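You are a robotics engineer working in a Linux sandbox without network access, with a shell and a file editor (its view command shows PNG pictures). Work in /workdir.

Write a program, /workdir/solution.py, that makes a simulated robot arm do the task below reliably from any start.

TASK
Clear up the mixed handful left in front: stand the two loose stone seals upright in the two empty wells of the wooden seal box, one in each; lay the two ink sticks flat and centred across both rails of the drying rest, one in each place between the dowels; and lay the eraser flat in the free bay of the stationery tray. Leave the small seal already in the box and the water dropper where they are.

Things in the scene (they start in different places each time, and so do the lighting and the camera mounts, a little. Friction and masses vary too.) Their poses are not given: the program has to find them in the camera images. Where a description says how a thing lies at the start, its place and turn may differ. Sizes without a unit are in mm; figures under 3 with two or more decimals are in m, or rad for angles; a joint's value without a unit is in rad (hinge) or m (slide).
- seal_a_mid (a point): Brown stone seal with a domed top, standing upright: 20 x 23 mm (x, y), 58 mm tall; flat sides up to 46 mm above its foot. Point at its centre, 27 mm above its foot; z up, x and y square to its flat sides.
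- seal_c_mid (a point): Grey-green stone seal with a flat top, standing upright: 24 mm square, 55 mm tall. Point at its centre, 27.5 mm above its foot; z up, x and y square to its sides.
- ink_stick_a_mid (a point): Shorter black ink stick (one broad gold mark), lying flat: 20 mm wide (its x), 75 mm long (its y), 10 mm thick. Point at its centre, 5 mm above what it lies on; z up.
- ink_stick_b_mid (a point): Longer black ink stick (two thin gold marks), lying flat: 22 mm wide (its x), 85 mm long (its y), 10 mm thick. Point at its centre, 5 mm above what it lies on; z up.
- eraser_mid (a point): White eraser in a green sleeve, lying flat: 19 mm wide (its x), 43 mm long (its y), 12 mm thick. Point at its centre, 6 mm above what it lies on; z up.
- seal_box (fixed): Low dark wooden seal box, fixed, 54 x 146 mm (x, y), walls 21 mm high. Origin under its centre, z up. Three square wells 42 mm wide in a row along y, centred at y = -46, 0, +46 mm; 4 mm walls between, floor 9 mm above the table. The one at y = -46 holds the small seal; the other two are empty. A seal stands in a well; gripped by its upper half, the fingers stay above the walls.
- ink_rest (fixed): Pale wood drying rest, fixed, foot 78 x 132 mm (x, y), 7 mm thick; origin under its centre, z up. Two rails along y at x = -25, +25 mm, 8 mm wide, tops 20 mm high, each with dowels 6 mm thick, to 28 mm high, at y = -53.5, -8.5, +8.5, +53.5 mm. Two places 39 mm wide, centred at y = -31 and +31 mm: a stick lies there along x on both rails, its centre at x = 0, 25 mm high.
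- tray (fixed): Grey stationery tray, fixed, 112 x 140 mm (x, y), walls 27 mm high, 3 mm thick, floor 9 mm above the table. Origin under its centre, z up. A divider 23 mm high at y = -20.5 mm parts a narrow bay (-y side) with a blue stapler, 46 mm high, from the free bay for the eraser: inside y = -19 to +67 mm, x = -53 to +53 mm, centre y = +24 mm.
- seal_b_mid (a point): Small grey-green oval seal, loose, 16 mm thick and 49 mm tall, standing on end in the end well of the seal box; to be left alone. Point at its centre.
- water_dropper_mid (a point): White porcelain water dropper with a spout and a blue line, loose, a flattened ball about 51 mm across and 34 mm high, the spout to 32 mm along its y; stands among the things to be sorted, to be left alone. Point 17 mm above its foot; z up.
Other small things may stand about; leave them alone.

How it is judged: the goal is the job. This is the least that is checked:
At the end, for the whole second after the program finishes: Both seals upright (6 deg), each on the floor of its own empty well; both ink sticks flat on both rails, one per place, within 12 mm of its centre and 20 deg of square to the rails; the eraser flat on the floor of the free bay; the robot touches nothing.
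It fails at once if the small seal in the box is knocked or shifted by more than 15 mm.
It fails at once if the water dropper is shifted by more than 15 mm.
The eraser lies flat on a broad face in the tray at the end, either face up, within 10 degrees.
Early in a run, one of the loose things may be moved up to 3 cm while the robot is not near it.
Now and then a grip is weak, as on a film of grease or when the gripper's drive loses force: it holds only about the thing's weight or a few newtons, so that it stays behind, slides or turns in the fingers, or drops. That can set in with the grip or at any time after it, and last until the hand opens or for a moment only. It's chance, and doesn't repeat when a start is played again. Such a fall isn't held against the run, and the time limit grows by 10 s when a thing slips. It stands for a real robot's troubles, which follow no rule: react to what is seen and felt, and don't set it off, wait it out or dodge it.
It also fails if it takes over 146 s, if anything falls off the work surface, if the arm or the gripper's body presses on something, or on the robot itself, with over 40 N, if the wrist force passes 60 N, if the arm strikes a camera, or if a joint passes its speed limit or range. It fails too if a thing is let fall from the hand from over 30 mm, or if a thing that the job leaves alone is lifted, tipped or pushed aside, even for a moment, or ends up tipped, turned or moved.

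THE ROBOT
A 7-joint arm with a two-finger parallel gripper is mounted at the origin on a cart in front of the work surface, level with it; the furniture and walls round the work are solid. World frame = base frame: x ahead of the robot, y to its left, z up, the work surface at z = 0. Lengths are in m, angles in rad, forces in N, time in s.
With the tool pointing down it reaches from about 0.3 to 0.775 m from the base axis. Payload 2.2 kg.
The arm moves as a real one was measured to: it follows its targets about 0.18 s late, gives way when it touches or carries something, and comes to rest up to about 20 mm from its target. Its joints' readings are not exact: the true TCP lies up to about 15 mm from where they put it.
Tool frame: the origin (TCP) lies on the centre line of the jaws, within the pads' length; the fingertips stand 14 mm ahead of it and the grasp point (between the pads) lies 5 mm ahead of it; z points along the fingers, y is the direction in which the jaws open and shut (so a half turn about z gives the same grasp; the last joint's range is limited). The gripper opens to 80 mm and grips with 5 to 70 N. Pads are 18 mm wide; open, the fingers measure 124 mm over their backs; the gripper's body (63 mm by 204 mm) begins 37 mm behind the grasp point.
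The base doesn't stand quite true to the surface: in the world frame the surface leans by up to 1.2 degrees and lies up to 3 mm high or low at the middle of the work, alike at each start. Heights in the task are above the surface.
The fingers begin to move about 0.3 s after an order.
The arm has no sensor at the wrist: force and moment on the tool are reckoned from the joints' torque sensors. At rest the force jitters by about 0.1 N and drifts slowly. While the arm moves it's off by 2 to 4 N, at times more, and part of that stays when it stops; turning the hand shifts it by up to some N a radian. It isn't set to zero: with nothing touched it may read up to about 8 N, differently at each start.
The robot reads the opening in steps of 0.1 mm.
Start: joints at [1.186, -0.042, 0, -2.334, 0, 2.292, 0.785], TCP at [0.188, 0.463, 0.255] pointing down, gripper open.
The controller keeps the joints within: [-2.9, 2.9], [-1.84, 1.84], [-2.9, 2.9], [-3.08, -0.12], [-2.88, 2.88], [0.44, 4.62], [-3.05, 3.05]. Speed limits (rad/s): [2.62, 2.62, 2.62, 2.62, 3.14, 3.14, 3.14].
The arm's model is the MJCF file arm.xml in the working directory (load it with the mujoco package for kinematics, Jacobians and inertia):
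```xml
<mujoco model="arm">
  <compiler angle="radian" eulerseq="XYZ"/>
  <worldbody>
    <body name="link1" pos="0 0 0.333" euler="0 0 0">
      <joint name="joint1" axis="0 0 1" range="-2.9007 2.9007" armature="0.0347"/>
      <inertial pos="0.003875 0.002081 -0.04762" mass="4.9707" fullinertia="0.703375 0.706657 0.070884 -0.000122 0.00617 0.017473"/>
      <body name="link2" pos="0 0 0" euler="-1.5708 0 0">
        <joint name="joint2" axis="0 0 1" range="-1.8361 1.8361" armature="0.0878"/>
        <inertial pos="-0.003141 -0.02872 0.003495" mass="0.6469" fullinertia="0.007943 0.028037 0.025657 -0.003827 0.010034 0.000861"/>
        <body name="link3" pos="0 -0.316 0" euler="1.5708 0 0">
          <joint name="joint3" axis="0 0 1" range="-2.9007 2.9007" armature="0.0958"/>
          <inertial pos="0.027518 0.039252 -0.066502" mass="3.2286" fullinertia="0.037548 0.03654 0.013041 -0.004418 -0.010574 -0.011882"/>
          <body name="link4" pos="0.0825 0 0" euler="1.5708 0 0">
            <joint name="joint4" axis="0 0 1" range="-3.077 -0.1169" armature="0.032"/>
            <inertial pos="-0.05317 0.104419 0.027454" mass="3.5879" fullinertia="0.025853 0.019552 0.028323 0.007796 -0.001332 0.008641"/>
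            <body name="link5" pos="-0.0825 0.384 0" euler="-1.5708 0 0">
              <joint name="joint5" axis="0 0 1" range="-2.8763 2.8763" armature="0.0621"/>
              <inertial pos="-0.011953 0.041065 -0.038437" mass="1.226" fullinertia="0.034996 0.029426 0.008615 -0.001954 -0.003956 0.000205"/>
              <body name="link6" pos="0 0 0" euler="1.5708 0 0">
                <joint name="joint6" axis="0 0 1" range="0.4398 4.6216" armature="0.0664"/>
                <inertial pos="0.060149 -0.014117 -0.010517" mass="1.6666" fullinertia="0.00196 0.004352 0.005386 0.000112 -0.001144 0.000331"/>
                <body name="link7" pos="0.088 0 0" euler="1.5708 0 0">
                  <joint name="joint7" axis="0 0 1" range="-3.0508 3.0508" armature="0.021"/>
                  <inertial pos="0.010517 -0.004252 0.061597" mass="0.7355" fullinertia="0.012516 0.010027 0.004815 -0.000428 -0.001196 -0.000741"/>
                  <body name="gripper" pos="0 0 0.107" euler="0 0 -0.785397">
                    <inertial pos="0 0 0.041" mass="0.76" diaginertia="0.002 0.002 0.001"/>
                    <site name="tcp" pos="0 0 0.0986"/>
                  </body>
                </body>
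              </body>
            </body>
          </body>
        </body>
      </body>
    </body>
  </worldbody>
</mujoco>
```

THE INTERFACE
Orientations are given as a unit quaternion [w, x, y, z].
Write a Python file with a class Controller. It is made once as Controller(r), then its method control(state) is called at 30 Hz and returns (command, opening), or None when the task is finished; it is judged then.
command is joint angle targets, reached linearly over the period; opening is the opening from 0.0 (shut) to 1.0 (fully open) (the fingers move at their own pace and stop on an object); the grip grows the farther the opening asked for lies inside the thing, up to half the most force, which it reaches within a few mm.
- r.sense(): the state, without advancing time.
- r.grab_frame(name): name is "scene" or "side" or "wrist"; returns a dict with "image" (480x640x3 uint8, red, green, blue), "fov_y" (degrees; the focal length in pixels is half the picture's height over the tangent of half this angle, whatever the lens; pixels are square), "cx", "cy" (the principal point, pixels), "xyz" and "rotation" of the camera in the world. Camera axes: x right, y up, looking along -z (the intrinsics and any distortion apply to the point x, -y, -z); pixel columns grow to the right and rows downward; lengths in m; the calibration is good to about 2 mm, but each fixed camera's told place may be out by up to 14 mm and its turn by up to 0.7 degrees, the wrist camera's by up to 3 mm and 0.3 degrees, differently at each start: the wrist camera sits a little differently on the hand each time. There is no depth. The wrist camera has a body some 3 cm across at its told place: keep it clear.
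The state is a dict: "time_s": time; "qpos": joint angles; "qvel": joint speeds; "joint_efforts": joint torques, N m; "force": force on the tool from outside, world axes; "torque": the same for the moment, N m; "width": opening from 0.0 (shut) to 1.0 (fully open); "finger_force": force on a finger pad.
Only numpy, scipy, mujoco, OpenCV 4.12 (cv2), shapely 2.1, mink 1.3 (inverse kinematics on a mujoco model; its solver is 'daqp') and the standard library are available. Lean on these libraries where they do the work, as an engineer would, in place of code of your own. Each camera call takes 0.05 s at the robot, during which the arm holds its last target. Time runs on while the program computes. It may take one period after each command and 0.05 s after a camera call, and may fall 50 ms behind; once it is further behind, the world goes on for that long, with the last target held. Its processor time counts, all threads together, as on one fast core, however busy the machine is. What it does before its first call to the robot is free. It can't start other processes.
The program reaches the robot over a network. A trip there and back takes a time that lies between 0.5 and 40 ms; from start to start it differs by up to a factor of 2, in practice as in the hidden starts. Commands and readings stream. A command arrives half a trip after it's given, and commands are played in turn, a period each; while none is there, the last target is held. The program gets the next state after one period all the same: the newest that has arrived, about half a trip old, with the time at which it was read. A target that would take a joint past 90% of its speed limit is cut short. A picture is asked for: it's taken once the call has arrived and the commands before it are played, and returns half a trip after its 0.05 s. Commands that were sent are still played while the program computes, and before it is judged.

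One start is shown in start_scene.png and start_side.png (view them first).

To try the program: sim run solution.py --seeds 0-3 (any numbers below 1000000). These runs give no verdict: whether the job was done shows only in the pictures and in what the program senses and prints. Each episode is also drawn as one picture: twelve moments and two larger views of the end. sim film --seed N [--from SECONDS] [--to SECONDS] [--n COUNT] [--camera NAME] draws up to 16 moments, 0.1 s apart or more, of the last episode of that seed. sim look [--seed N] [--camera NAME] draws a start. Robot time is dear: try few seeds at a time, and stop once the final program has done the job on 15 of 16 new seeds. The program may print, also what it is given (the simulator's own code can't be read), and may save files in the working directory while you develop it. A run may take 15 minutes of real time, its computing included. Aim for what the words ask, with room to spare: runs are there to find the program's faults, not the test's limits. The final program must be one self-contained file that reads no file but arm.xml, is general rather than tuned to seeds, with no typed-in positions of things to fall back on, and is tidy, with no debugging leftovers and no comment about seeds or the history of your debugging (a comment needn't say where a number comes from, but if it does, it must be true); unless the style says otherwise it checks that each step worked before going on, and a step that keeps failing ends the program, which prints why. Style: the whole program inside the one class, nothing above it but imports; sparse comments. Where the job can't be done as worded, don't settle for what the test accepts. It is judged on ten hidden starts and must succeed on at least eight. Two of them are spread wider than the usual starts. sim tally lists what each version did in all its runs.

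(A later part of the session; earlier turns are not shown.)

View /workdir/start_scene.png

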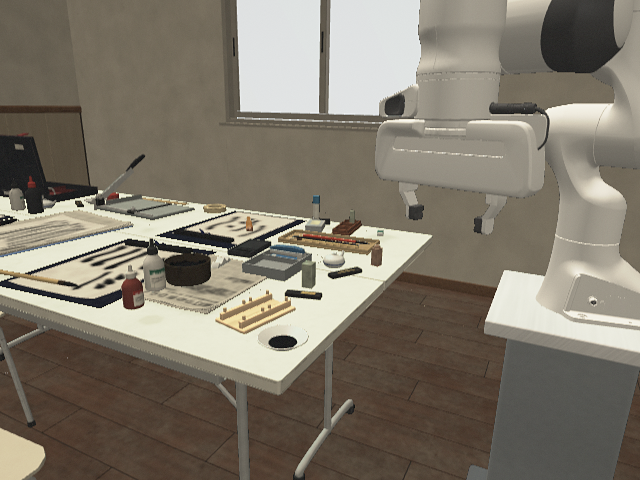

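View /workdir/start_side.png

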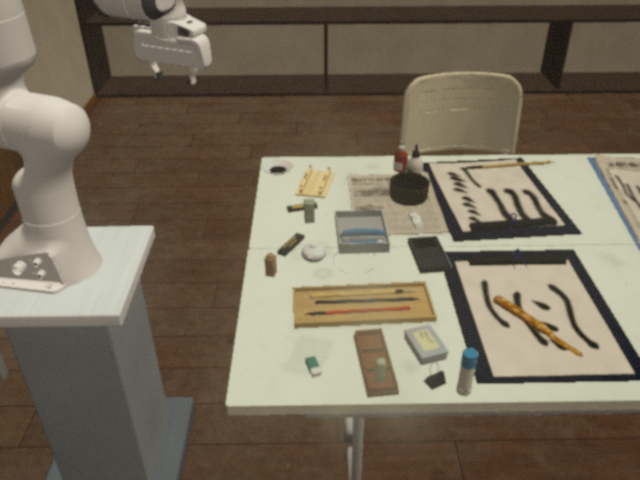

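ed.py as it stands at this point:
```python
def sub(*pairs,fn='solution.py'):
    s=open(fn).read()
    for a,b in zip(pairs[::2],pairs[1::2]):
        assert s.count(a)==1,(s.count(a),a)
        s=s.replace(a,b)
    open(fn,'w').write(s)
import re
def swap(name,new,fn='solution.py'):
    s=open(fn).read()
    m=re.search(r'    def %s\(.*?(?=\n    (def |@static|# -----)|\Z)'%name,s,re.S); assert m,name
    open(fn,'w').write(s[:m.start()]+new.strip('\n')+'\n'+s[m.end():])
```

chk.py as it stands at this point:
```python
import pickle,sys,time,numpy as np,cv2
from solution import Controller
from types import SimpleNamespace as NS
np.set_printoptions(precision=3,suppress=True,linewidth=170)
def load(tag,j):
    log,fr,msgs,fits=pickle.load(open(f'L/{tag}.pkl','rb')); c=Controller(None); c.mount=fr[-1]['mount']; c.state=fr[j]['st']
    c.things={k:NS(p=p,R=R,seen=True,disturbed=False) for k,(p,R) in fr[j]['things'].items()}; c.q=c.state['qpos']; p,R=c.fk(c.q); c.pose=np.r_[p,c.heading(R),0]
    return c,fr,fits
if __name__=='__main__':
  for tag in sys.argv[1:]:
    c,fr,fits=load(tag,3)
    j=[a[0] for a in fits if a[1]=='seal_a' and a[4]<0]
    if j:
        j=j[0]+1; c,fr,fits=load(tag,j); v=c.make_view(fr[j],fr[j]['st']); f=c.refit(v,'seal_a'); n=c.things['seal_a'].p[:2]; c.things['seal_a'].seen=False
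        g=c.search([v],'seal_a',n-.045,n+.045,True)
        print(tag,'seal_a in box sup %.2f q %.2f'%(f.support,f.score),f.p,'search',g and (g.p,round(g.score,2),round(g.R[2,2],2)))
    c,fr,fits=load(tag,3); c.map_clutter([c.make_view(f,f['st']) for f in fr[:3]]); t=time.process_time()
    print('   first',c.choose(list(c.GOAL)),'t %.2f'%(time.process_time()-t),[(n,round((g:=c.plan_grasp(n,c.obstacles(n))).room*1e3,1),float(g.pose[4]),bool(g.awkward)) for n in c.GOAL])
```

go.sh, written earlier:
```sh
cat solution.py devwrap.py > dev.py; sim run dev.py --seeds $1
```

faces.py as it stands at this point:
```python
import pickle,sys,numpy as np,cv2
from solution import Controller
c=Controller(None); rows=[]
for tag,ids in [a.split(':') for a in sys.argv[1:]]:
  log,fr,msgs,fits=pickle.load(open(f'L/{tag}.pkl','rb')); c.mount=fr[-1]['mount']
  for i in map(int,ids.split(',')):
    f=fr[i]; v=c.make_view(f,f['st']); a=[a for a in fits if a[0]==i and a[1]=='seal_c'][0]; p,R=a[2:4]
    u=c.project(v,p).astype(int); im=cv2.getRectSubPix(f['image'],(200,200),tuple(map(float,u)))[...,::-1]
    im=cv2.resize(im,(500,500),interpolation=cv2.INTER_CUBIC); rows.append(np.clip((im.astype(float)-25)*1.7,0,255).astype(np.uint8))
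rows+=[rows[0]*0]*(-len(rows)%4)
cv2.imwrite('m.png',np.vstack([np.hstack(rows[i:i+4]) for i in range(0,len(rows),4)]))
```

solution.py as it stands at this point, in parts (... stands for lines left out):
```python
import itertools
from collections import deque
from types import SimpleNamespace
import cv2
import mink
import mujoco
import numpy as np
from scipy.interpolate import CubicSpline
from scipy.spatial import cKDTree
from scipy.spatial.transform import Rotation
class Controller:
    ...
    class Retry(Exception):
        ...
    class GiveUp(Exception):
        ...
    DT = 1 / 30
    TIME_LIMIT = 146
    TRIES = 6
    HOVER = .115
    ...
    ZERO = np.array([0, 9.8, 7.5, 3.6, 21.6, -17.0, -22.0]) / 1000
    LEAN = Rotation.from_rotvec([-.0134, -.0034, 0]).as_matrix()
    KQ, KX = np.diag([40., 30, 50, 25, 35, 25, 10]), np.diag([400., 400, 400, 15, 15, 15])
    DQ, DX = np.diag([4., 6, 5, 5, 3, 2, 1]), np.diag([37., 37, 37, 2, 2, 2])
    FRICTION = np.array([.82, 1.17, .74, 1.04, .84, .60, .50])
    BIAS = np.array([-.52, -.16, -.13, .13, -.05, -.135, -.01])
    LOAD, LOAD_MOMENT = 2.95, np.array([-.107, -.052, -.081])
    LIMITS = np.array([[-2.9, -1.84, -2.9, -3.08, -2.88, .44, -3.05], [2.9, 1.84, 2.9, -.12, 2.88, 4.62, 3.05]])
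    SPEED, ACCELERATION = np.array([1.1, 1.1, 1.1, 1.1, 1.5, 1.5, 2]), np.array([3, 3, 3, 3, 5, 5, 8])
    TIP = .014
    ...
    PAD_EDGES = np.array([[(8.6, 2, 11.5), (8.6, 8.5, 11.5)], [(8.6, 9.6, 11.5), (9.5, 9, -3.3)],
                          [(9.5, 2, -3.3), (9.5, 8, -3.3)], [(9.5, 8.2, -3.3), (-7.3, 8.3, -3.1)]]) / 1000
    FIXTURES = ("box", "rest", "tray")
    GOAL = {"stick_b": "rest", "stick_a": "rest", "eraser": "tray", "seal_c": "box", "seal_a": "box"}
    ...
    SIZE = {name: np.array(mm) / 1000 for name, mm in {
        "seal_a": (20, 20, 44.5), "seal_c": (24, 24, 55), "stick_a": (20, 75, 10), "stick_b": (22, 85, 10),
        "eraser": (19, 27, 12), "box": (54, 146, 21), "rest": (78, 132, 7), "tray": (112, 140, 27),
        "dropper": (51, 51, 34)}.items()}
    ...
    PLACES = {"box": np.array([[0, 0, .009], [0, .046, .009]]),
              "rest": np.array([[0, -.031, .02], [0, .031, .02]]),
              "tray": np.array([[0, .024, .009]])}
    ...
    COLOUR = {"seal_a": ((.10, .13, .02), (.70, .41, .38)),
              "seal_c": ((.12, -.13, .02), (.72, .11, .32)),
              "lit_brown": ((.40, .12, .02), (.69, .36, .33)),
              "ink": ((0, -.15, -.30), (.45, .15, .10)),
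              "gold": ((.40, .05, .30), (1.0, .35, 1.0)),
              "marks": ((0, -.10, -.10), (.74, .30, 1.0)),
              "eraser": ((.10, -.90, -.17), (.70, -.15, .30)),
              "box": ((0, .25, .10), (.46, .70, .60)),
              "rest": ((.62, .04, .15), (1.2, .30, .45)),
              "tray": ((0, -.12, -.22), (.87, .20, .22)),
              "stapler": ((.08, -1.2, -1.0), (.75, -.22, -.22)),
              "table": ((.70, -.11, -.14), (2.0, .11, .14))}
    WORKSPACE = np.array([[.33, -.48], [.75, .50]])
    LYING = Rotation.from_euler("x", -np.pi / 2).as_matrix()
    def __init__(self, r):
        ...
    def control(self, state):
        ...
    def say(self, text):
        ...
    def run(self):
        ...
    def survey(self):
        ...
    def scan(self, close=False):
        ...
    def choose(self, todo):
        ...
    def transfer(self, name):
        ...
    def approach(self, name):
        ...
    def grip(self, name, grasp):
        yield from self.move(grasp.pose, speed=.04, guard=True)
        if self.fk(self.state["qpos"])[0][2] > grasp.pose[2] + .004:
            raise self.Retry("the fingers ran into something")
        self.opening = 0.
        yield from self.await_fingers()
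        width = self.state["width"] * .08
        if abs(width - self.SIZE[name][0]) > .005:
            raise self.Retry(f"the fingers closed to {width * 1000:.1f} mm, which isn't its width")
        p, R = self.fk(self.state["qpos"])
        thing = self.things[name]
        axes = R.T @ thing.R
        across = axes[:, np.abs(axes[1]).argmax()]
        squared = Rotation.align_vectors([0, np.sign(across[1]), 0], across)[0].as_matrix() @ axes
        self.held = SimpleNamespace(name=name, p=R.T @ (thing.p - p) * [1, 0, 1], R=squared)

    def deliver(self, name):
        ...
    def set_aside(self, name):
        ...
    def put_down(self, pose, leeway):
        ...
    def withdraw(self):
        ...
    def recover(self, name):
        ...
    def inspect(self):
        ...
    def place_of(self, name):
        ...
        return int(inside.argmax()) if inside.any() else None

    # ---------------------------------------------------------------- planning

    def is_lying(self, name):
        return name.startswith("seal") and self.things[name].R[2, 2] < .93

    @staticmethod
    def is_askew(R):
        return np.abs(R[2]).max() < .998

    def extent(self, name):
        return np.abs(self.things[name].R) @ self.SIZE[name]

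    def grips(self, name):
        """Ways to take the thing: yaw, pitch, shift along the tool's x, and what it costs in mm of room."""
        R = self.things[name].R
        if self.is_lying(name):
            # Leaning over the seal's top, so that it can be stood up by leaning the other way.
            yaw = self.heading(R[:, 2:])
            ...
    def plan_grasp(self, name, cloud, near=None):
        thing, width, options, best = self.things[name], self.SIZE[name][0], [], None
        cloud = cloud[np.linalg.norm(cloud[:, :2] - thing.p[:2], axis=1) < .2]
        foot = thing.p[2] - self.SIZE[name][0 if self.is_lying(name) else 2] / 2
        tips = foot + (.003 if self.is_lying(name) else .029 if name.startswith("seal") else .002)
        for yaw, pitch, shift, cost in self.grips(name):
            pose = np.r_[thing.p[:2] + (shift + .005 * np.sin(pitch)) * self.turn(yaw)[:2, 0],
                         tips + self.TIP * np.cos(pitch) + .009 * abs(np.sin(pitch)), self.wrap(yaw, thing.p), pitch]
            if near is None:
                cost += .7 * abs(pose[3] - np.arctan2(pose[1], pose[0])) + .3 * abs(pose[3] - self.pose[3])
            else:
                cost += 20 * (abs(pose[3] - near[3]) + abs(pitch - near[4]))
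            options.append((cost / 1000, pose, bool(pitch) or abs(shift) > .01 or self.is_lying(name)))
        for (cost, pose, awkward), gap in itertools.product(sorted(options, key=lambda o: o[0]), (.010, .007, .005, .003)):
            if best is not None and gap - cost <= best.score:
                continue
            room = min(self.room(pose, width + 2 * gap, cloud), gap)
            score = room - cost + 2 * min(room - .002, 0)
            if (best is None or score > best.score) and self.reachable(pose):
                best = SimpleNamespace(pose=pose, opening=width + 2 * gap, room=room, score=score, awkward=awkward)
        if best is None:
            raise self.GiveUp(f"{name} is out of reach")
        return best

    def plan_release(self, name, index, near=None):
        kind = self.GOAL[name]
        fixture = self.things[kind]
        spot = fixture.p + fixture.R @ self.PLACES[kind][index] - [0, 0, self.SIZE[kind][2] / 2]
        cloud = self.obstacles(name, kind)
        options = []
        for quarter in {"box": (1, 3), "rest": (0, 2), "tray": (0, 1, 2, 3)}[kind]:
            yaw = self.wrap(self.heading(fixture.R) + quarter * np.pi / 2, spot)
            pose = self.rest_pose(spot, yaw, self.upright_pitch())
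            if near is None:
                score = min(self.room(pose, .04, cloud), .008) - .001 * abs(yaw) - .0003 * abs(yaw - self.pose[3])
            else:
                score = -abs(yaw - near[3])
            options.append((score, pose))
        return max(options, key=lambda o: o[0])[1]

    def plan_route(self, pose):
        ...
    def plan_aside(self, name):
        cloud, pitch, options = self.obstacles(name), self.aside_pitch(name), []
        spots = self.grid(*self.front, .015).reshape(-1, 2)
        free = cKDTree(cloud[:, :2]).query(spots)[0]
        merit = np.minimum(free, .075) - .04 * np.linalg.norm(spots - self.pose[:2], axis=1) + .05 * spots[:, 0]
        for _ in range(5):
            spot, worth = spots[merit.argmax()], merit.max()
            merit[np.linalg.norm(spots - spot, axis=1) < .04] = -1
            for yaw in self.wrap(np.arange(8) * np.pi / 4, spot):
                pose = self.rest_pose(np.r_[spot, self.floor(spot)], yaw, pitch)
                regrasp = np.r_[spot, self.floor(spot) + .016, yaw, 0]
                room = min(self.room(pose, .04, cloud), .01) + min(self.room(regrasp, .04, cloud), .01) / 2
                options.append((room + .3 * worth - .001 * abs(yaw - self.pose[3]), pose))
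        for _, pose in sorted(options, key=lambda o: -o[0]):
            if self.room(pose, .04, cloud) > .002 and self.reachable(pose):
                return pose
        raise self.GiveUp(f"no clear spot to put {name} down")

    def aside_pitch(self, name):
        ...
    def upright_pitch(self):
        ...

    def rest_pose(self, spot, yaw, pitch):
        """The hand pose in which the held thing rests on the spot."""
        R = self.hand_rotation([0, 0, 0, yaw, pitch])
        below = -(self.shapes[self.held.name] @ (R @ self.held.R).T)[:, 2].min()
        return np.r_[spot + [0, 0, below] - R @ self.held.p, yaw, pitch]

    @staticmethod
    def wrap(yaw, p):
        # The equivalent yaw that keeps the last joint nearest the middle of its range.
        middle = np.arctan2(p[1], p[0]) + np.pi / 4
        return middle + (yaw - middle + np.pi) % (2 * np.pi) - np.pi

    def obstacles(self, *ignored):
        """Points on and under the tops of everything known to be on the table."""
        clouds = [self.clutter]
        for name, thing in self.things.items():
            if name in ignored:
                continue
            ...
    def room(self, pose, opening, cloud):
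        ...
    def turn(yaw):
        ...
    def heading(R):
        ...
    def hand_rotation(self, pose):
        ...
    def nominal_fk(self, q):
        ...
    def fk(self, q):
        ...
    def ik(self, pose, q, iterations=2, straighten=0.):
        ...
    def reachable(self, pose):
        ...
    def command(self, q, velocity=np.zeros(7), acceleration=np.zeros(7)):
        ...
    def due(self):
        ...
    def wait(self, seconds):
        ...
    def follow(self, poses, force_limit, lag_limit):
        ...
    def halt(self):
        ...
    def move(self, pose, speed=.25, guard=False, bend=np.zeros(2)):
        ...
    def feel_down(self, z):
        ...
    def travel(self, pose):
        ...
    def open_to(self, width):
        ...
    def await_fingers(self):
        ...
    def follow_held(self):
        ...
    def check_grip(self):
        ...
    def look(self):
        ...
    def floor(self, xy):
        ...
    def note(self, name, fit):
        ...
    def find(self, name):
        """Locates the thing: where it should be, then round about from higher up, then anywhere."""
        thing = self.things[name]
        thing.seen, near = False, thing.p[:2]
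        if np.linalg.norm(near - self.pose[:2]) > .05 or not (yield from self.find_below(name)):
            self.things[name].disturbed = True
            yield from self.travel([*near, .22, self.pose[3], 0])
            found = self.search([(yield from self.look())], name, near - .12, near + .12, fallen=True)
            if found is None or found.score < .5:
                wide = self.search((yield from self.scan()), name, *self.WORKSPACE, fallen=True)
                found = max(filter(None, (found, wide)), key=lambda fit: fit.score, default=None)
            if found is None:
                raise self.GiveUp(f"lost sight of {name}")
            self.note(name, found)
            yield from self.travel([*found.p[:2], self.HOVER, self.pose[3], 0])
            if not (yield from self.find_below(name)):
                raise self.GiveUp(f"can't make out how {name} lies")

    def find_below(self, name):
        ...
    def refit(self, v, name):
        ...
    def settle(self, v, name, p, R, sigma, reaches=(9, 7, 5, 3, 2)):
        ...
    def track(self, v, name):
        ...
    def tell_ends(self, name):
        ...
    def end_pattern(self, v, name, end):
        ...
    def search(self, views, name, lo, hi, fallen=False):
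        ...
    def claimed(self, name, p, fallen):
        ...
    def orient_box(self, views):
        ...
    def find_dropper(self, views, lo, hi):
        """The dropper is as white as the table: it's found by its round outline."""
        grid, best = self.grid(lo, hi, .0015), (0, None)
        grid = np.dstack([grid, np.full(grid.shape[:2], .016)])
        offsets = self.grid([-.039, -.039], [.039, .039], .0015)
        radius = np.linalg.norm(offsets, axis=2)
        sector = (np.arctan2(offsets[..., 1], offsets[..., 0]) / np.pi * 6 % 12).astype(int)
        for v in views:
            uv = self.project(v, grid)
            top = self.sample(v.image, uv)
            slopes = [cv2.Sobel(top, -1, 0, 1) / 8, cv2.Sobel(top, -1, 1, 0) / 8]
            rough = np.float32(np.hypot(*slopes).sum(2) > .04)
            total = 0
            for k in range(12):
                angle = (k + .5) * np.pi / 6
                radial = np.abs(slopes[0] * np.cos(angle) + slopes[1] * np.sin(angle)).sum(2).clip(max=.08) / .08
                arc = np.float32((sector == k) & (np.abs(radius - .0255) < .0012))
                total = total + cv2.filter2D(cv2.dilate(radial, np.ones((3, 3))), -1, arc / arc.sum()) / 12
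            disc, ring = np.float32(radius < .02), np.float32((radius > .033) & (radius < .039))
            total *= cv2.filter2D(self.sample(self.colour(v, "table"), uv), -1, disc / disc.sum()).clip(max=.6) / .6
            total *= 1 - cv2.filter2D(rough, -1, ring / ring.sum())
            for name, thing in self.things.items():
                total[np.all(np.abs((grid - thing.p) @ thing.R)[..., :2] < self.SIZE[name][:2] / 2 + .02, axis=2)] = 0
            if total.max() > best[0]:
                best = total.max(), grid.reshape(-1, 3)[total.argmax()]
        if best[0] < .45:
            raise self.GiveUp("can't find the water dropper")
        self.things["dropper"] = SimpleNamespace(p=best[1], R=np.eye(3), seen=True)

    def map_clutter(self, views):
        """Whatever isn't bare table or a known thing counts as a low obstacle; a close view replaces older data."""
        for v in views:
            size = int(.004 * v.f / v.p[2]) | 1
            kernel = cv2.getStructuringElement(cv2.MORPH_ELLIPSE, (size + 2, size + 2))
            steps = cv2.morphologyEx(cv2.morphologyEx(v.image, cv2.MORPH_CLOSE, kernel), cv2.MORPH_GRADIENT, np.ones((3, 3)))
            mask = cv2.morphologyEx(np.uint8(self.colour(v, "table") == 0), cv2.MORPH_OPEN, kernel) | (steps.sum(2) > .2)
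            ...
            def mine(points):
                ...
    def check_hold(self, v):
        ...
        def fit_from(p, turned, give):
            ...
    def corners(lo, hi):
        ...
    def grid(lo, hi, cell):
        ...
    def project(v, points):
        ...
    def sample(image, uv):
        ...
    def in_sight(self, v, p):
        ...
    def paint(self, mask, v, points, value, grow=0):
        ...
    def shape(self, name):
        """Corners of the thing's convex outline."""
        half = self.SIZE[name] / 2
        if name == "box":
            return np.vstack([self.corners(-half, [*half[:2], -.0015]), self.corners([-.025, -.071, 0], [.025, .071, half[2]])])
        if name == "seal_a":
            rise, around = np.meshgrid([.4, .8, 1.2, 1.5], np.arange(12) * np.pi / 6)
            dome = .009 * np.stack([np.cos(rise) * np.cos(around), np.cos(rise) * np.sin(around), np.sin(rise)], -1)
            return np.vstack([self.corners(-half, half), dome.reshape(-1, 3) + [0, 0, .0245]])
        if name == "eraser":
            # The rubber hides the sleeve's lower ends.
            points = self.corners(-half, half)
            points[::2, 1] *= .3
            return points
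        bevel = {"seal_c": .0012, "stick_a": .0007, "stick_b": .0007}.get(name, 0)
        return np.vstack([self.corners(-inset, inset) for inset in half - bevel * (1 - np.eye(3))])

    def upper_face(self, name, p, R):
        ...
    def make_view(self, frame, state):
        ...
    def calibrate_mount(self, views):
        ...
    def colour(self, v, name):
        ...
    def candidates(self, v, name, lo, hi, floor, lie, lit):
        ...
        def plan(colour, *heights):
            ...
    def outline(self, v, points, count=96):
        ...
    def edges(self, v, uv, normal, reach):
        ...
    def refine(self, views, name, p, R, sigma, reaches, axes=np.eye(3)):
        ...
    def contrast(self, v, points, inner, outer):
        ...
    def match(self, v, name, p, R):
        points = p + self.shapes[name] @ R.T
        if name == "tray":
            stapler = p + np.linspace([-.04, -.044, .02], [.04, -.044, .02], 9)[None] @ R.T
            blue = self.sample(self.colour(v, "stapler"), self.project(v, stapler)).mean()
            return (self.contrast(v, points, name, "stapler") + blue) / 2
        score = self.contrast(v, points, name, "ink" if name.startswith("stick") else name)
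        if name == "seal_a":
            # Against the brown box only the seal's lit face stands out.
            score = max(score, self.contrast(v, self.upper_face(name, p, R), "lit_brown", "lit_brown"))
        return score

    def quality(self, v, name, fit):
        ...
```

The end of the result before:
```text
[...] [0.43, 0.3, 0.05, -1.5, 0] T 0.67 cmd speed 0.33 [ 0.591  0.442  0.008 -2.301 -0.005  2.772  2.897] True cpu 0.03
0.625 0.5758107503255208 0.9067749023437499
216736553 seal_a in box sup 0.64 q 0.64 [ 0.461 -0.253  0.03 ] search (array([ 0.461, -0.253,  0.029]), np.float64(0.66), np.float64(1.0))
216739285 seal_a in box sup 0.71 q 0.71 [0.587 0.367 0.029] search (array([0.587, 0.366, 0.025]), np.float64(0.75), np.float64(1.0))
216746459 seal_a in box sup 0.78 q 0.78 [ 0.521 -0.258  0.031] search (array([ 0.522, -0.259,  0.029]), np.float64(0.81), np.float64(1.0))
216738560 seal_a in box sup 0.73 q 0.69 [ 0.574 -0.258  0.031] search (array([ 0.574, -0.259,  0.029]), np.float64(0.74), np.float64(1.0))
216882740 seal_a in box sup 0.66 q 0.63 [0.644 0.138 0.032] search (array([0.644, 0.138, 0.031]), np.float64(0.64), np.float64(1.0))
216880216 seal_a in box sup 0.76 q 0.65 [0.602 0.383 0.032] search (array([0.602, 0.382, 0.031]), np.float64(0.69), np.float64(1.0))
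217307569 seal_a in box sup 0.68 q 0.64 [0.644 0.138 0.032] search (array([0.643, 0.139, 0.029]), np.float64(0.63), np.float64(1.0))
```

```bash
cd /workdir; python - <<'E'
from ed import sub,swap
sub('''            options.append((score, pose))
''','''            options.append((score + self.reachable(pose), pose))
''',
'''options.append((room + .3 * worth - .001 * abs(yaw - self.pose[3]), pose))''','''options.append((room + .3 * worth - .001 * abs(yaw - self.pose[3]) - .012 * self.inward_lean(pose), pose))''',
'''+ .3 * abs(pose[3] - self.pose[3])
''','''+ .3 * abs(pose[3] - self.pose[3])
                cost += 3 * self.inward_lean(pose)
''',
'''    @staticmethod
    def wrap(''','''    @staticmethod
    def inward_lean(pose):
        # Leaning toward the base straightens the wrist, where the arm moves poorly.
        return max(-pose[4] * np.cos(pose[3] - np.arctan2(pose[1], pose[0])), 0)

    @staticmethod
    def wrap(''')
E
sh go.sh 12,20,21,22,23,24,25,26 > out.txt; grep -v "hold.*\[0. 0. 0.\]\|touch True at -\?[01]\.\|room 10.0\|is in the\|drawn" out.txt
```

```text
seed 12: ran (92.45 s, 5.2 s of it while the program computed)
  peaks (forces smoothed over 0.04 s; joint_speed as a share of its limit): {'wrist_N': 4.55, 'joint_speed': 0.64}
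  printed:
      25.2 s     grip eraser room 9.5 open 39 pose [ 0.433 -0.303  0.018  0.515 -0.4  ]
      34.8 s  eraser is not yet in the tray
      91.0 s  done: everything seen in its place
       final stick_b [-0.3 30.3 21.5] 89.8
       final stick_a [  0.  -32.2  21.5] 89.8
       final eraser [ 0.  24.7  1.5] 89.9
       final seal_c [ 0.2 46.  26. ] 0.6
       final seal_a [ 0.6 -0.1 20.7] 0.9
       log 217539390 mount [-0.6  0.8  1.8] delay 3.98
seed 20: ran (91.95 s, 4.69 s of it while the program computed)
  peaks (forces smoothed over 0.04 s; joint_speed as a share of its limit): {'wrist_N': 4.52, 'joint_speed': 0.48}
  printed:
      26.1 s     grip stick_a room 8.5 open 40 pose [ 0.47   0.224  0.018  1.372 -0.4  ]
      34.9 s  stick_a is not yet in the rest
      76.5 s     grip eraser room 5.6 open 33 pose [ 0.422 -0.077  0.016 -1.101  0.   ]
      90.6 s  done: everything seen in its place
       final stick_b [  0.4 -31.6  21.5] 0.1
       final stick_a [ 0.5 31.2 21.5] 0.1
       final eraser [-0.1 24.8  1.5] 0.1
       final seal_c [ 0.6  0.3 26. ] 0.7
       final seal_a [ 0.1 45.9 20.7] 1.6
       log 217541645 mount [0.2 0.4 1. ] delay 4.23
seed 21: ran (73.98 s, 2.75 s of it while the program computed)
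  peaks (forces smoothed over 0.04 s; joint_speed as a share of its limit): {'wrist_N': 4.62, 'joint_speed': 0.64}
  printed:
      72.6 s  done: everything seen in its place
       final stick_b [ 0.1 30.7 21.5] 0.0
       final stick_a [  1.  -32.3  21.5] 0.0
       final eraser [-0.1 24.3  1.5] 0.1
       final seal_c [ 0.8 -0.1 26. ] 0.4
       final seal_a [ 0.3 46.1 20.7] 0.7
       log 217518140 mount [-0.6  0.6  0.8] delay 3.86
seed 22: ran (99.22 s, 5.92 s of it while the program computed)
  peaks (forces smoothed over 0.04 s; joint_speed as a share of its limit): {'wrist_N': 4.46, 'joint_speed': 0.59}
  printed:
      23.2 s     grip stick_a room 5.0 open 30 pose [0.469 0.13  0.016 0.666 0.   ]
      37.5 s     grip stick_b room 4.2 open 32 pose [ 0.475 -0.301  0.018 -1.668 -0.4  ]
      54.1 s  stick_b is not yet in the rest
      84.0 s     grip seal_a room 6.5 open 40 pose [ 0.499  0.008  0.043 -1.024  0.   ]
      97.8 s  done: everything seen in its place
       final stick_b [ 0.  31.4 21.5] 0.0
       final stick_a [ -0.6 -31.8  21.5] 0.1
       final eraser [ 0.1 24.6  1.5] 89.8
       final seal_c [ 0.5 -0.4 26. ] 0.6
       final seal_a [ 0.4 45.6 20.7] 0.7
       log 217550730 mount [ 1.6  0.4 -1. ] delay 3.86
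seed 23: ran (74.54 s, 4.19 s of it while the program computed)
  peaks (forces smoothed over 0.04 s; joint_speed as a share of its limit): {'wrist_N': 4.23, 'joint_speed': 0.64}
  printed:
      63.8 s     hold seal_a dp [-2.3  0.   4.2] pitch -0.2 w 19.6 f 35.0
      65.6 s     touch True at -2.9 mm
      73.2 s  done: everything seen in its place
       final stick_b [-0.6 30.3 21.5] 90.0
       final stick_a [  0.5 -31.3  21.5] 0.1
       final eraser [ 0.3 24.   1.5] 0.0
       final seal_c [ 0.6  0.5 26. ] 0.8
       final seal_a [ 0.8 48.  20.7] 1.5
       log 217613498 mount [1.  0.6 2.4] delay 3.92
seed 24: ran (71.0 s, 2.12 s of it while the program computed)
  peaks (forces smoothed over 0.04 s; joint_speed as a share of its limit): {'wrist_N': 5.38, 'joint_speed': 0.54}
  printed:
      31.4 s     grip stick_b room 7.0 open 36 pose [ 0.438 -0.341  0.016  0.013  0.   ]
      69.7 s  done: everything seen in its place
       final stick_b [ 0.2 30.4 21.5] 0.1
       final stick_a [  0.1 -32.5  21.5] 0.1
       final eraser [ 0.3 24.4  1.5] 0.7
       final seal_c [ 0. 46. 26.] 0.1
       final seal_a [ 0.3  0.5 20.7] 0.7
       log 217633952 mount [-1.8  2.8 -1.2] delay 3.93
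seed 25: ran (73.64 s, 3.44 s of it while the program computed)
  peaks (forces smoothed over 0.04 s; joint_speed as a share of its limit): {'wrist_N': 3.63, 'joint_speed': 0.64}
  printed:
      35.9 s     grip stick_b room 0.2 open 28 pose [ 0.464  0.161  0.016 -0.296  0.   ]
      72.3 s  done: everything seen in its place
       final stick_b [  0.7 -31.6  21.5] 0.5
       final stick_a [-0.3 31.6 21.5] 0.3
       final eraser [ 0.2 24.6  1.6] 0.3
       final seal_c [ 0.3  0.3 26. ] 0.3
       final seal_a [ 0.5 45.9 20.7] 1.0
       log 217632979 mount [1.8 2.4 0.4] delay 3.96
seed 26: ran (76.88 s, 3.03 s of it while the program computed)
  peaks (forces smoothed over 0.04 s; joint_speed as a share of its limit): {'wrist_N': 4.48, 'joint_speed': 0.64}
  printed:
      48.2 s     grip eraser room 9.9 open 39 pose [ 0.422 -0.083  0.016 -0.401  0.   ]
      54.4 s     touch True at 5.2 mm
      75.5 s  done: everything seen in its place
       final stick_b [-0.5 30.6 21.5] 89.9
       final stick_a [ -0.3 -32.4  21.5] 89.9
       final eraser [-0.3 24.7  1.5] 0.3
       final seal_c [ 0.8  0.1 26. ] 0.1
       final seal_a [ 0.7 46.2 20.7] 0.7
       log 217649017 mount [2.6 1.2 0.8] delay 3.97
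8 run
```

```bash
cd /workdir; cat > audit.py <<'E'
import pickle,sys,re,numpy as np
from solution import Controller
c=Controller(None)
tags=sys.argv[1:] or re.findall(r'log (\d+)',open('out.txt').read())
for tag in tags:
    log,fr,msgs,fits=pickle.load(open(f'L/{tag}.pkl','rb'))
    t=np.array([l[0]['time_s'] for l in log]); ff=np.array([l[0]['finger_force'] for l in log]); o=np.array([l[2] for l in log])
    closed=np.convolve(o==0,np.ones(18))[:len(o)]>0
    bad=(ff>.3)&~closed; ev=[]
    for i in np.flatnonzero(bad):
        if not ev or t[i]-ev[-1][0]>1: ev.append((round(float(t[i]),1),round(float(ff[i:i+10].max()),1)))
    w=np.array([l[0]['width'] for l in log]); hold=(np.convolve(o==0,np.ones(30))[:len(o)]>=30)
    weak=[]
    for i in np.flatnonzero(hold&(ff<25)):
        if not weak or t[i]-weak[-1]>6: weak.append(round(float(t[i]),1))
    print(tag,'finger touches',ev,'weak',weak)
E
python audit.py; cat > clut.py <<'E'
from chk import *
W=[]
for a in sys.argv[1:]:
    tag,t0=a.split(':'); c,fr,fits=load(tag,3); j=max(i for i,f in enumerate(fr) if f['st']['time_s']<float(t0))
    c,fr,fits=load(tag,j); c.map_clutter([c.make_view(f,f['st']) for f in fr[:3]]); v=c.make_view(fr[j-1],fr[j-1]['st']); c.map_clutter([v])
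    im=fr[j-1]['image'][...,::-1].copy()
    for u in c.project(v,c.clutter-[0,0,.012]): cv2.circle(im,(int(u[0]),int(u[1])),1,(255,200,0),-1)
    d=c.things['dropper']
    for a in np.arange(0,6.3,.1): u=c.project(v,d.p+[.0325*np.cos(a),.0325*np.sin(a),0]); cv2.circle(im,(int(u[0]),int(u[1])),1,(0,0,255),-1)
    W.append(np.vstack([im,fr[j]['image'][...,::-1]]))
cv2.imwrite('m.png',np.hstack(W))
E
python clut.py 217632979:36 217550730:37.6 217541645:26.2; python - <<'E'
import pickle,numpy as np
from solution import Controller
c=Controller(None)
log,fr,msgs,fits=pickle.load(open('/workdir/L/217649017.pkl','rb'))
for l in log:
    if 53.4<l[0]['time_s']<54.6: print('%.2f %.1f %.1f'%(l[0]['time_s'],l[4][2]*1e3,c.fk(l[0]['qpos'])[0][2]*1e3),l[0]['force'].round(1),round(l[0]['finger_force']))
E
```

View /workdir/m.png

```text
217539390 finger touches [] weak []
217541645 finger touches [] weak []
217518140 finger touches [] weak []
217550730 finger touches [] weak []
217613498 finger touches [] weak []
217633952 finger touches [] weak [33.3, 57.9]
217632979 finger touches [] weak []
217649017 finger touches [] weak [38.8, 50.5, 64.0]
53.42 55.0 54.4 [ 1.  -1.3 -0.9] 35
53.46 54.4 54.4 [ 0.8 -1.4 -0.9] 35
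53.49 53.2 54.4 [ 0.9 -1.5 -0.8] 35
53.52 51.3 54.4 [ 0.9 -1.2 -0.9] 35
53.56 48.7 54.3 [ 0.9 -1.3 -0.3] 35
53.59 45.7 53.8 [ 0.4 -1.7 -0.2] 35
53.62 42.5 52.7 [ 0.4 -1.7  0.2] 35
53.66 39.5 50.8 [ 0.3 -1.5  0.2] 35
53.69 36.9 48.4 [ 0.3 -1.5 -0.4] 35
53.73 34.9 45.6 [ 0.3 -1.2 -0.4] 35
53.76 33.7 42.6 [ 0.7 -1.7 -0.7] 35
53.79 33.2 39.7 [ 1.3 -2.  -1.5] 35
53.83 33.1 37.3 [ 1.4 -2.6 -0.9] 35
53.86 33.1 35.3 [ 1.3 -2.5 -1.2] 35
53.89 33.1 34.0 [ 1.2 -3.  -1.3] 35
53.92 33.1 33.3 [ 1.1 -3.2 -1. ] 35
53.96 33.1 32.9 [ 1.1 -2.9 -0.6] 35
53.99 33.1 32.8 [ 0.9 -2.8 -0.6] 35
54.02 33.0 32.8 [ 1.2 -3.  -0.2] 35
54.06 32.8 32.8 [ 1.1 -2.9 -0.3] 35
54.09 32.5 32.8 [ 0.9 -2.8 -0.6] 35
54.12 32.2 32.8 [ 1.2 -3.  -0.5] 35
54.16 31.7 32.8 [ 1.  -2.9 -0.6] 35
54.19 31.2 32.7 [ 0.9 -2.9 -0.3] 35
54.23 30.7 32.5 [ 1.  -3.1 -0.1] 35
54.26 30.1 32.2 [ 1.  -2.9 -0.2] 35
54.29 29.6 31.8 [ 1.4 -3.1 -0.2] 35
54.33 29.1 31.3 [ 1.2 -3.  -0.5] 35
54.36 28.5 30.8 [ 1.6 -3.  -0.2] 35
54.39 30.3 30.3 [ 0.7 -3.7  3. ] 35
54.42 30.3 30.2 [ 0.  -4.1  2.6] 35
54.46 30.3 30.2 [ 0.3 -3.6  2.2] 35
54.49 30.3 30.2 [ 0.2 -3.3  2. ] 35
54.52 30.3 30.3 [-0.  -3.3  1.9] 35
54.56 30.3 30.3 [-0.2 -3.4  1.7] 35
54.59 30.3 30.3 [ 0.  -3.3  1.5] 35
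```

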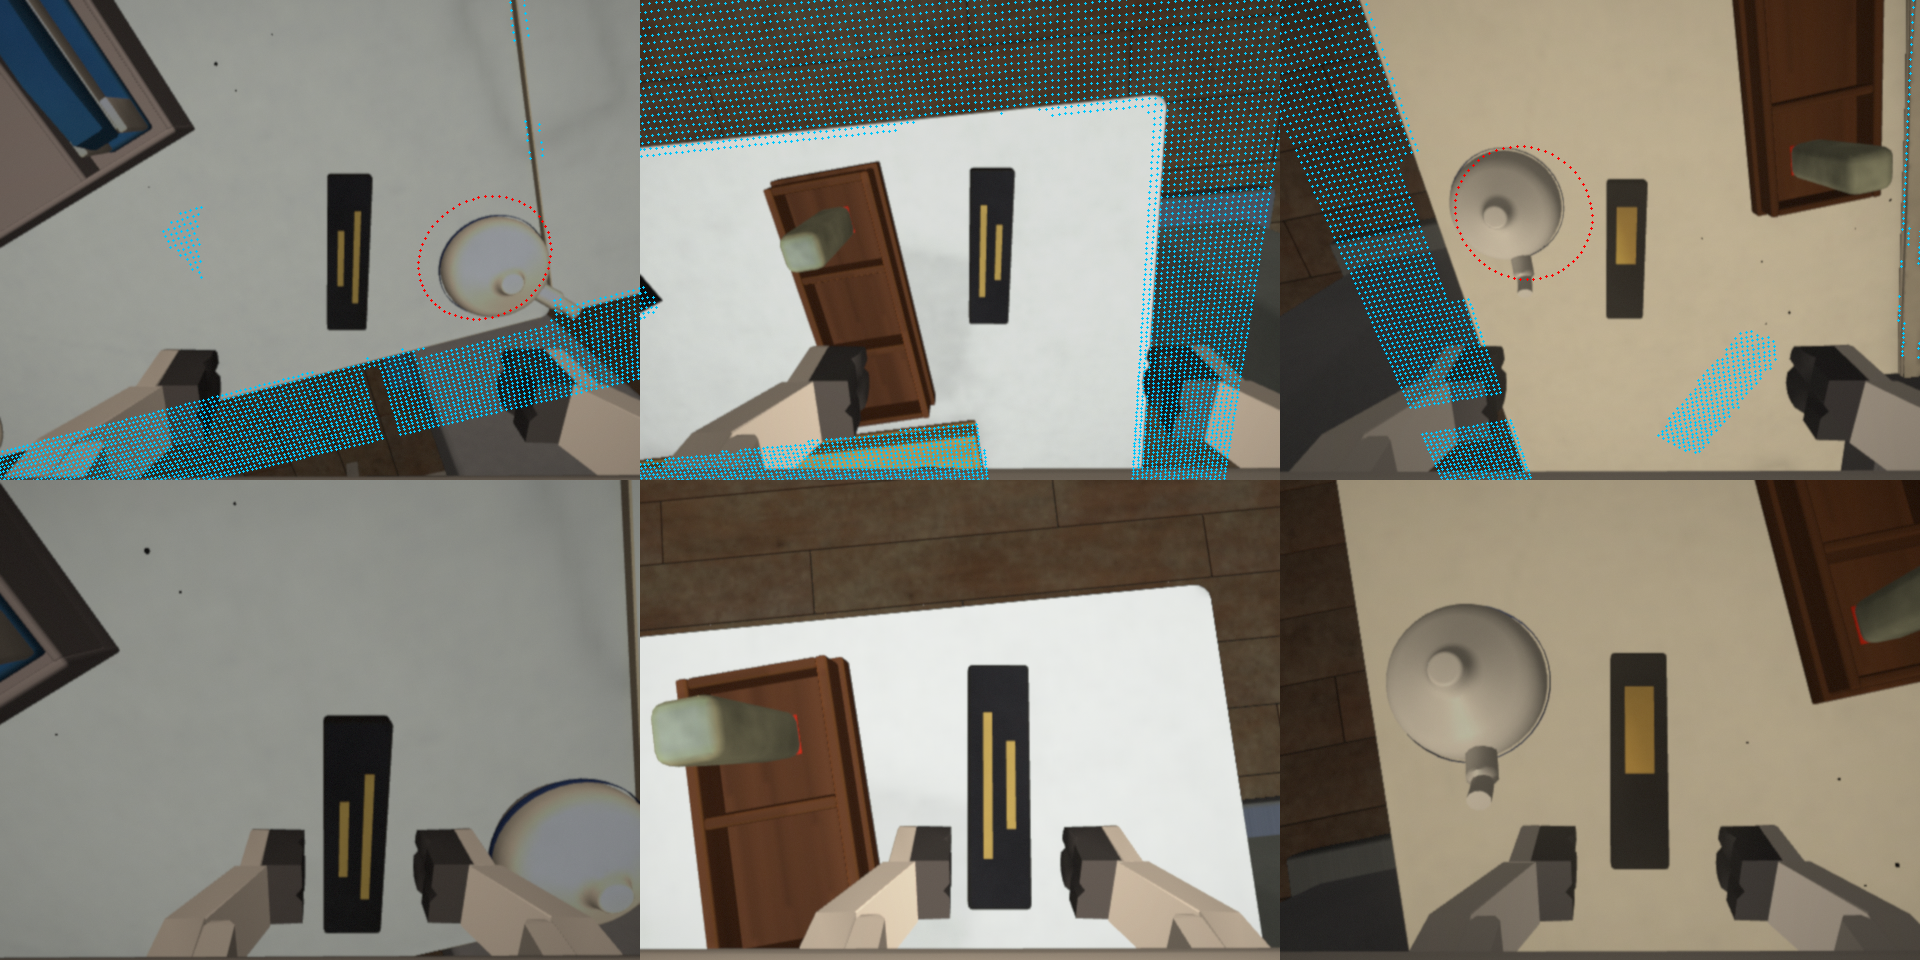

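```bash
cd /workdir; cat > drp.py <<'E'
from chk import *
import solution,re
src=open('solution.py').read()
for z in (.016,.02,.024,.028):
  ns={}; exec(src.replace('grid.shape[:2], .016)','grid.shape[:2], %f)'%z),ns); out=[]
  for tag in ('217632979','217541645','217550730','217518140'):
    c,fr,fits=load(tag,3); d0=c.things.pop('dropper').p; C=ns['Controller']; P=[]
    c.things={}
    for f in fr:
        v=c.make_view(f,f['st'])
        if f['held'] is None and c.in_sight(v,d0):
            try: C.find_dropper(c,[v],d0[:2]-.051,d0[:2]+.051); P.append(c.things.pop('dropper').p[:2])
            except Exception as e: pass
    out.append((len(P),round(float(np.linalg.norm(np.std(P,0)))*1e3,1),((np.mean(P,0)-d0[:2])*1e3).round(1).tolist()))
  print(z,out)
E
python drp.py
```

```text
0.016 [(4, 2.7, [-1.9, -3.0]), (4, 3.9, [-4.5, 3.8]), (3, 0.7, [0.0, 0.5]), (4, 2.5, [0.0, -1.1])]
0.02 [(4, 3.3, [0.8, -2.6]), (4, 2.5, [-4.9, 4.1]), (3, 2.0, [0.5, 2.0]), (4, 3.3, [1.5, -2.2])]
0.024 [(4, 5.8, [0.0, -2.3]), (4, 3.4, [-3.8, 3.8]), (3, 3.5, [1.5, 4.0]), (4, 4.0, [2.2, -4.9])]
0.028 [(4, 6.1, [1.5, -2.3]), (4, 4.4, [-1.5, 3.4]), (3, 5.3, [1.5, 6.0]), (4, 5.1, [5.3, -6.8])]
```

```bash
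cd /workdir; python - <<'E'
from ed import sub,swap
sub('''        if name == "seal_a":
            rise, around = np.meshgrid([.4, .8, 1.2, 1.5], np.arange(12) * np.pi / 6)
            dome = .009 * np.stack([np.cos(rise) * np.cos(around), np.cos(rise) * np.sin(around), np.sin(rise)], -1)
            return np.vstack([self.corners(-half, half), dome.reshape(-1, 3) + [0, 0, .0245]])
''','''        rise, around = np.meshgrid(np.linspace(-1.5, 1.5, 11), np.arange(20) * np.pi / 10)
        ball = np.dstack([np.cos(rise) * np.cos(around), np.cos(rise) * np.sin(around), np.sin(rise)]).reshape(-1, 3)
        if name == "dropper":
            return ball * [*half[:2], .014] - [0, 0, .002]
        if name == "seal_a":
            return np.vstack([self.corners(-half, half), .009 * ball[ball[:, 2] > .2] + [0, 0, .0245]])
''',
'best = self.grid(lo, hi, .0015), (0, None)','best = self.grid(lo, hi, .0015), (0, None, None)',
'np.full(grid.shape[:2], .016)','np.full(grid.shape[:2], .017 + self.floor((lo + hi) / 2))',
'grid.reshape(-1, 3)[total.argmax()]','grid.reshape(-1, 3)[total.argmax()], v',
'''        self.things["dropper"] = SimpleNamespace(p=best[1], R=np.eye(3), seen=True)
''','''        self.things["dropper"] = SimpleNamespace(p=best[1], R=np.eye(3), seen=True)
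        self.track_dropper(best[2])

    def track_dropper(self, v):
        dropper = self.things["dropper"]
        fit = self.refine([v], "dropper", dropper.p, dropper.R, [.004, .004, 0, 0, 0, 0], (9, 7, 5, 3, 2))
        if fit.support > .55:
            dropper.p = fit.p
''',
'''        thing = self.things[name]
        fit = self.refit(v, name)
        if fit.score < .7:''','''        if self.in_sight(v, self.things["dropper"].p):
            self.track_dropper(v)
        thing = self.things[name]
        fit = self.refit(v, name)
        if fit.score < .7:''')
E
cat > drp.py <<'E'
from chk import *
import glob
for tag in ('217632979','217541645','217550730','217518140','216739285','216738560','216882740','216408973','217649017','217633952'):
    c,fr,fits=load(tag,3); c.things.pop('dropper'); c.find_dropper([c.make_view(f,f['st']) for f in fr[:3]],*c.WORKSPACE); d0=c.things['dropper'].p; out=[]
    for f in fr:
        v=c.make_view(f,f['st'])
        if f['held'] is None and c.in_sight(v,d0):
            g=c.refine([v],'dropper',d0,np.eye(3),[.004,.004,0,0,0,0],(9,7,5,3,2)); out.append('%.1f,%.1f(%.2f)'%(*(g.p-d0)[:2]*1e3,g.support))
    print(tag,d0,*out)
E
python drp.py
```

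```text
217632979 [0.436 0.099 0.017] -1.4,0.9(0.50) -1.6,-2.4(0.56) -3.0,-5.2(0.42) -2.7,-2.7(0.51)
217541645 [0.432 0.285 0.017] -3.2,6.4(0.48) -3.1,2.8(0.48) -4.5,4.9(0.50) -2.0,-0.2(0.20)
217550730 [0.512 0.068 0.017] 1.6,3.2(0.46) 2.1,-0.4(0.41) -0.8,2.5(0.49)
217518140 [0.455 0.314 0.017] 3.7,1.4(0.49) 4.1,-4.0(0.54) 2.8,-0.6(0.52) 2.9,-1.2(0.53)
216739285 [ 0.444 -0.264  0.017] 0.7,0.7(0.49) 2.1,-0.5(0.16)
216738560 [ 0.477 -0.28   0.017] 3.1,2.6(0.52) 0.9,2.9(0.44)
216882740 [ 0.44  -0.081  0.017] 3.3,1.7(0.44) 3.9,-2.2(0.45) 3.5,1.4(0.46) 3.9,-2.3(0.48) 3.4,1.5(0.46) 3.9,-2.3(0.43)
216408973 [ 0.438 -0.022  0.017] -2.5,9.3(0.50) -4.3,4.8(0.45) -0.0,0.2(0.15) 0.4,-0.1(0.14)
217649017 [ 0.575 -0.021  0.017] 2.4,-0.1(0.47) 4.8,-6.9(0.44)
217633952 [0.456 0.006 0.017] 3.0,5.9(0.45) 4.4,0.6(0.49) 3.4,-5.0(0.40)
```

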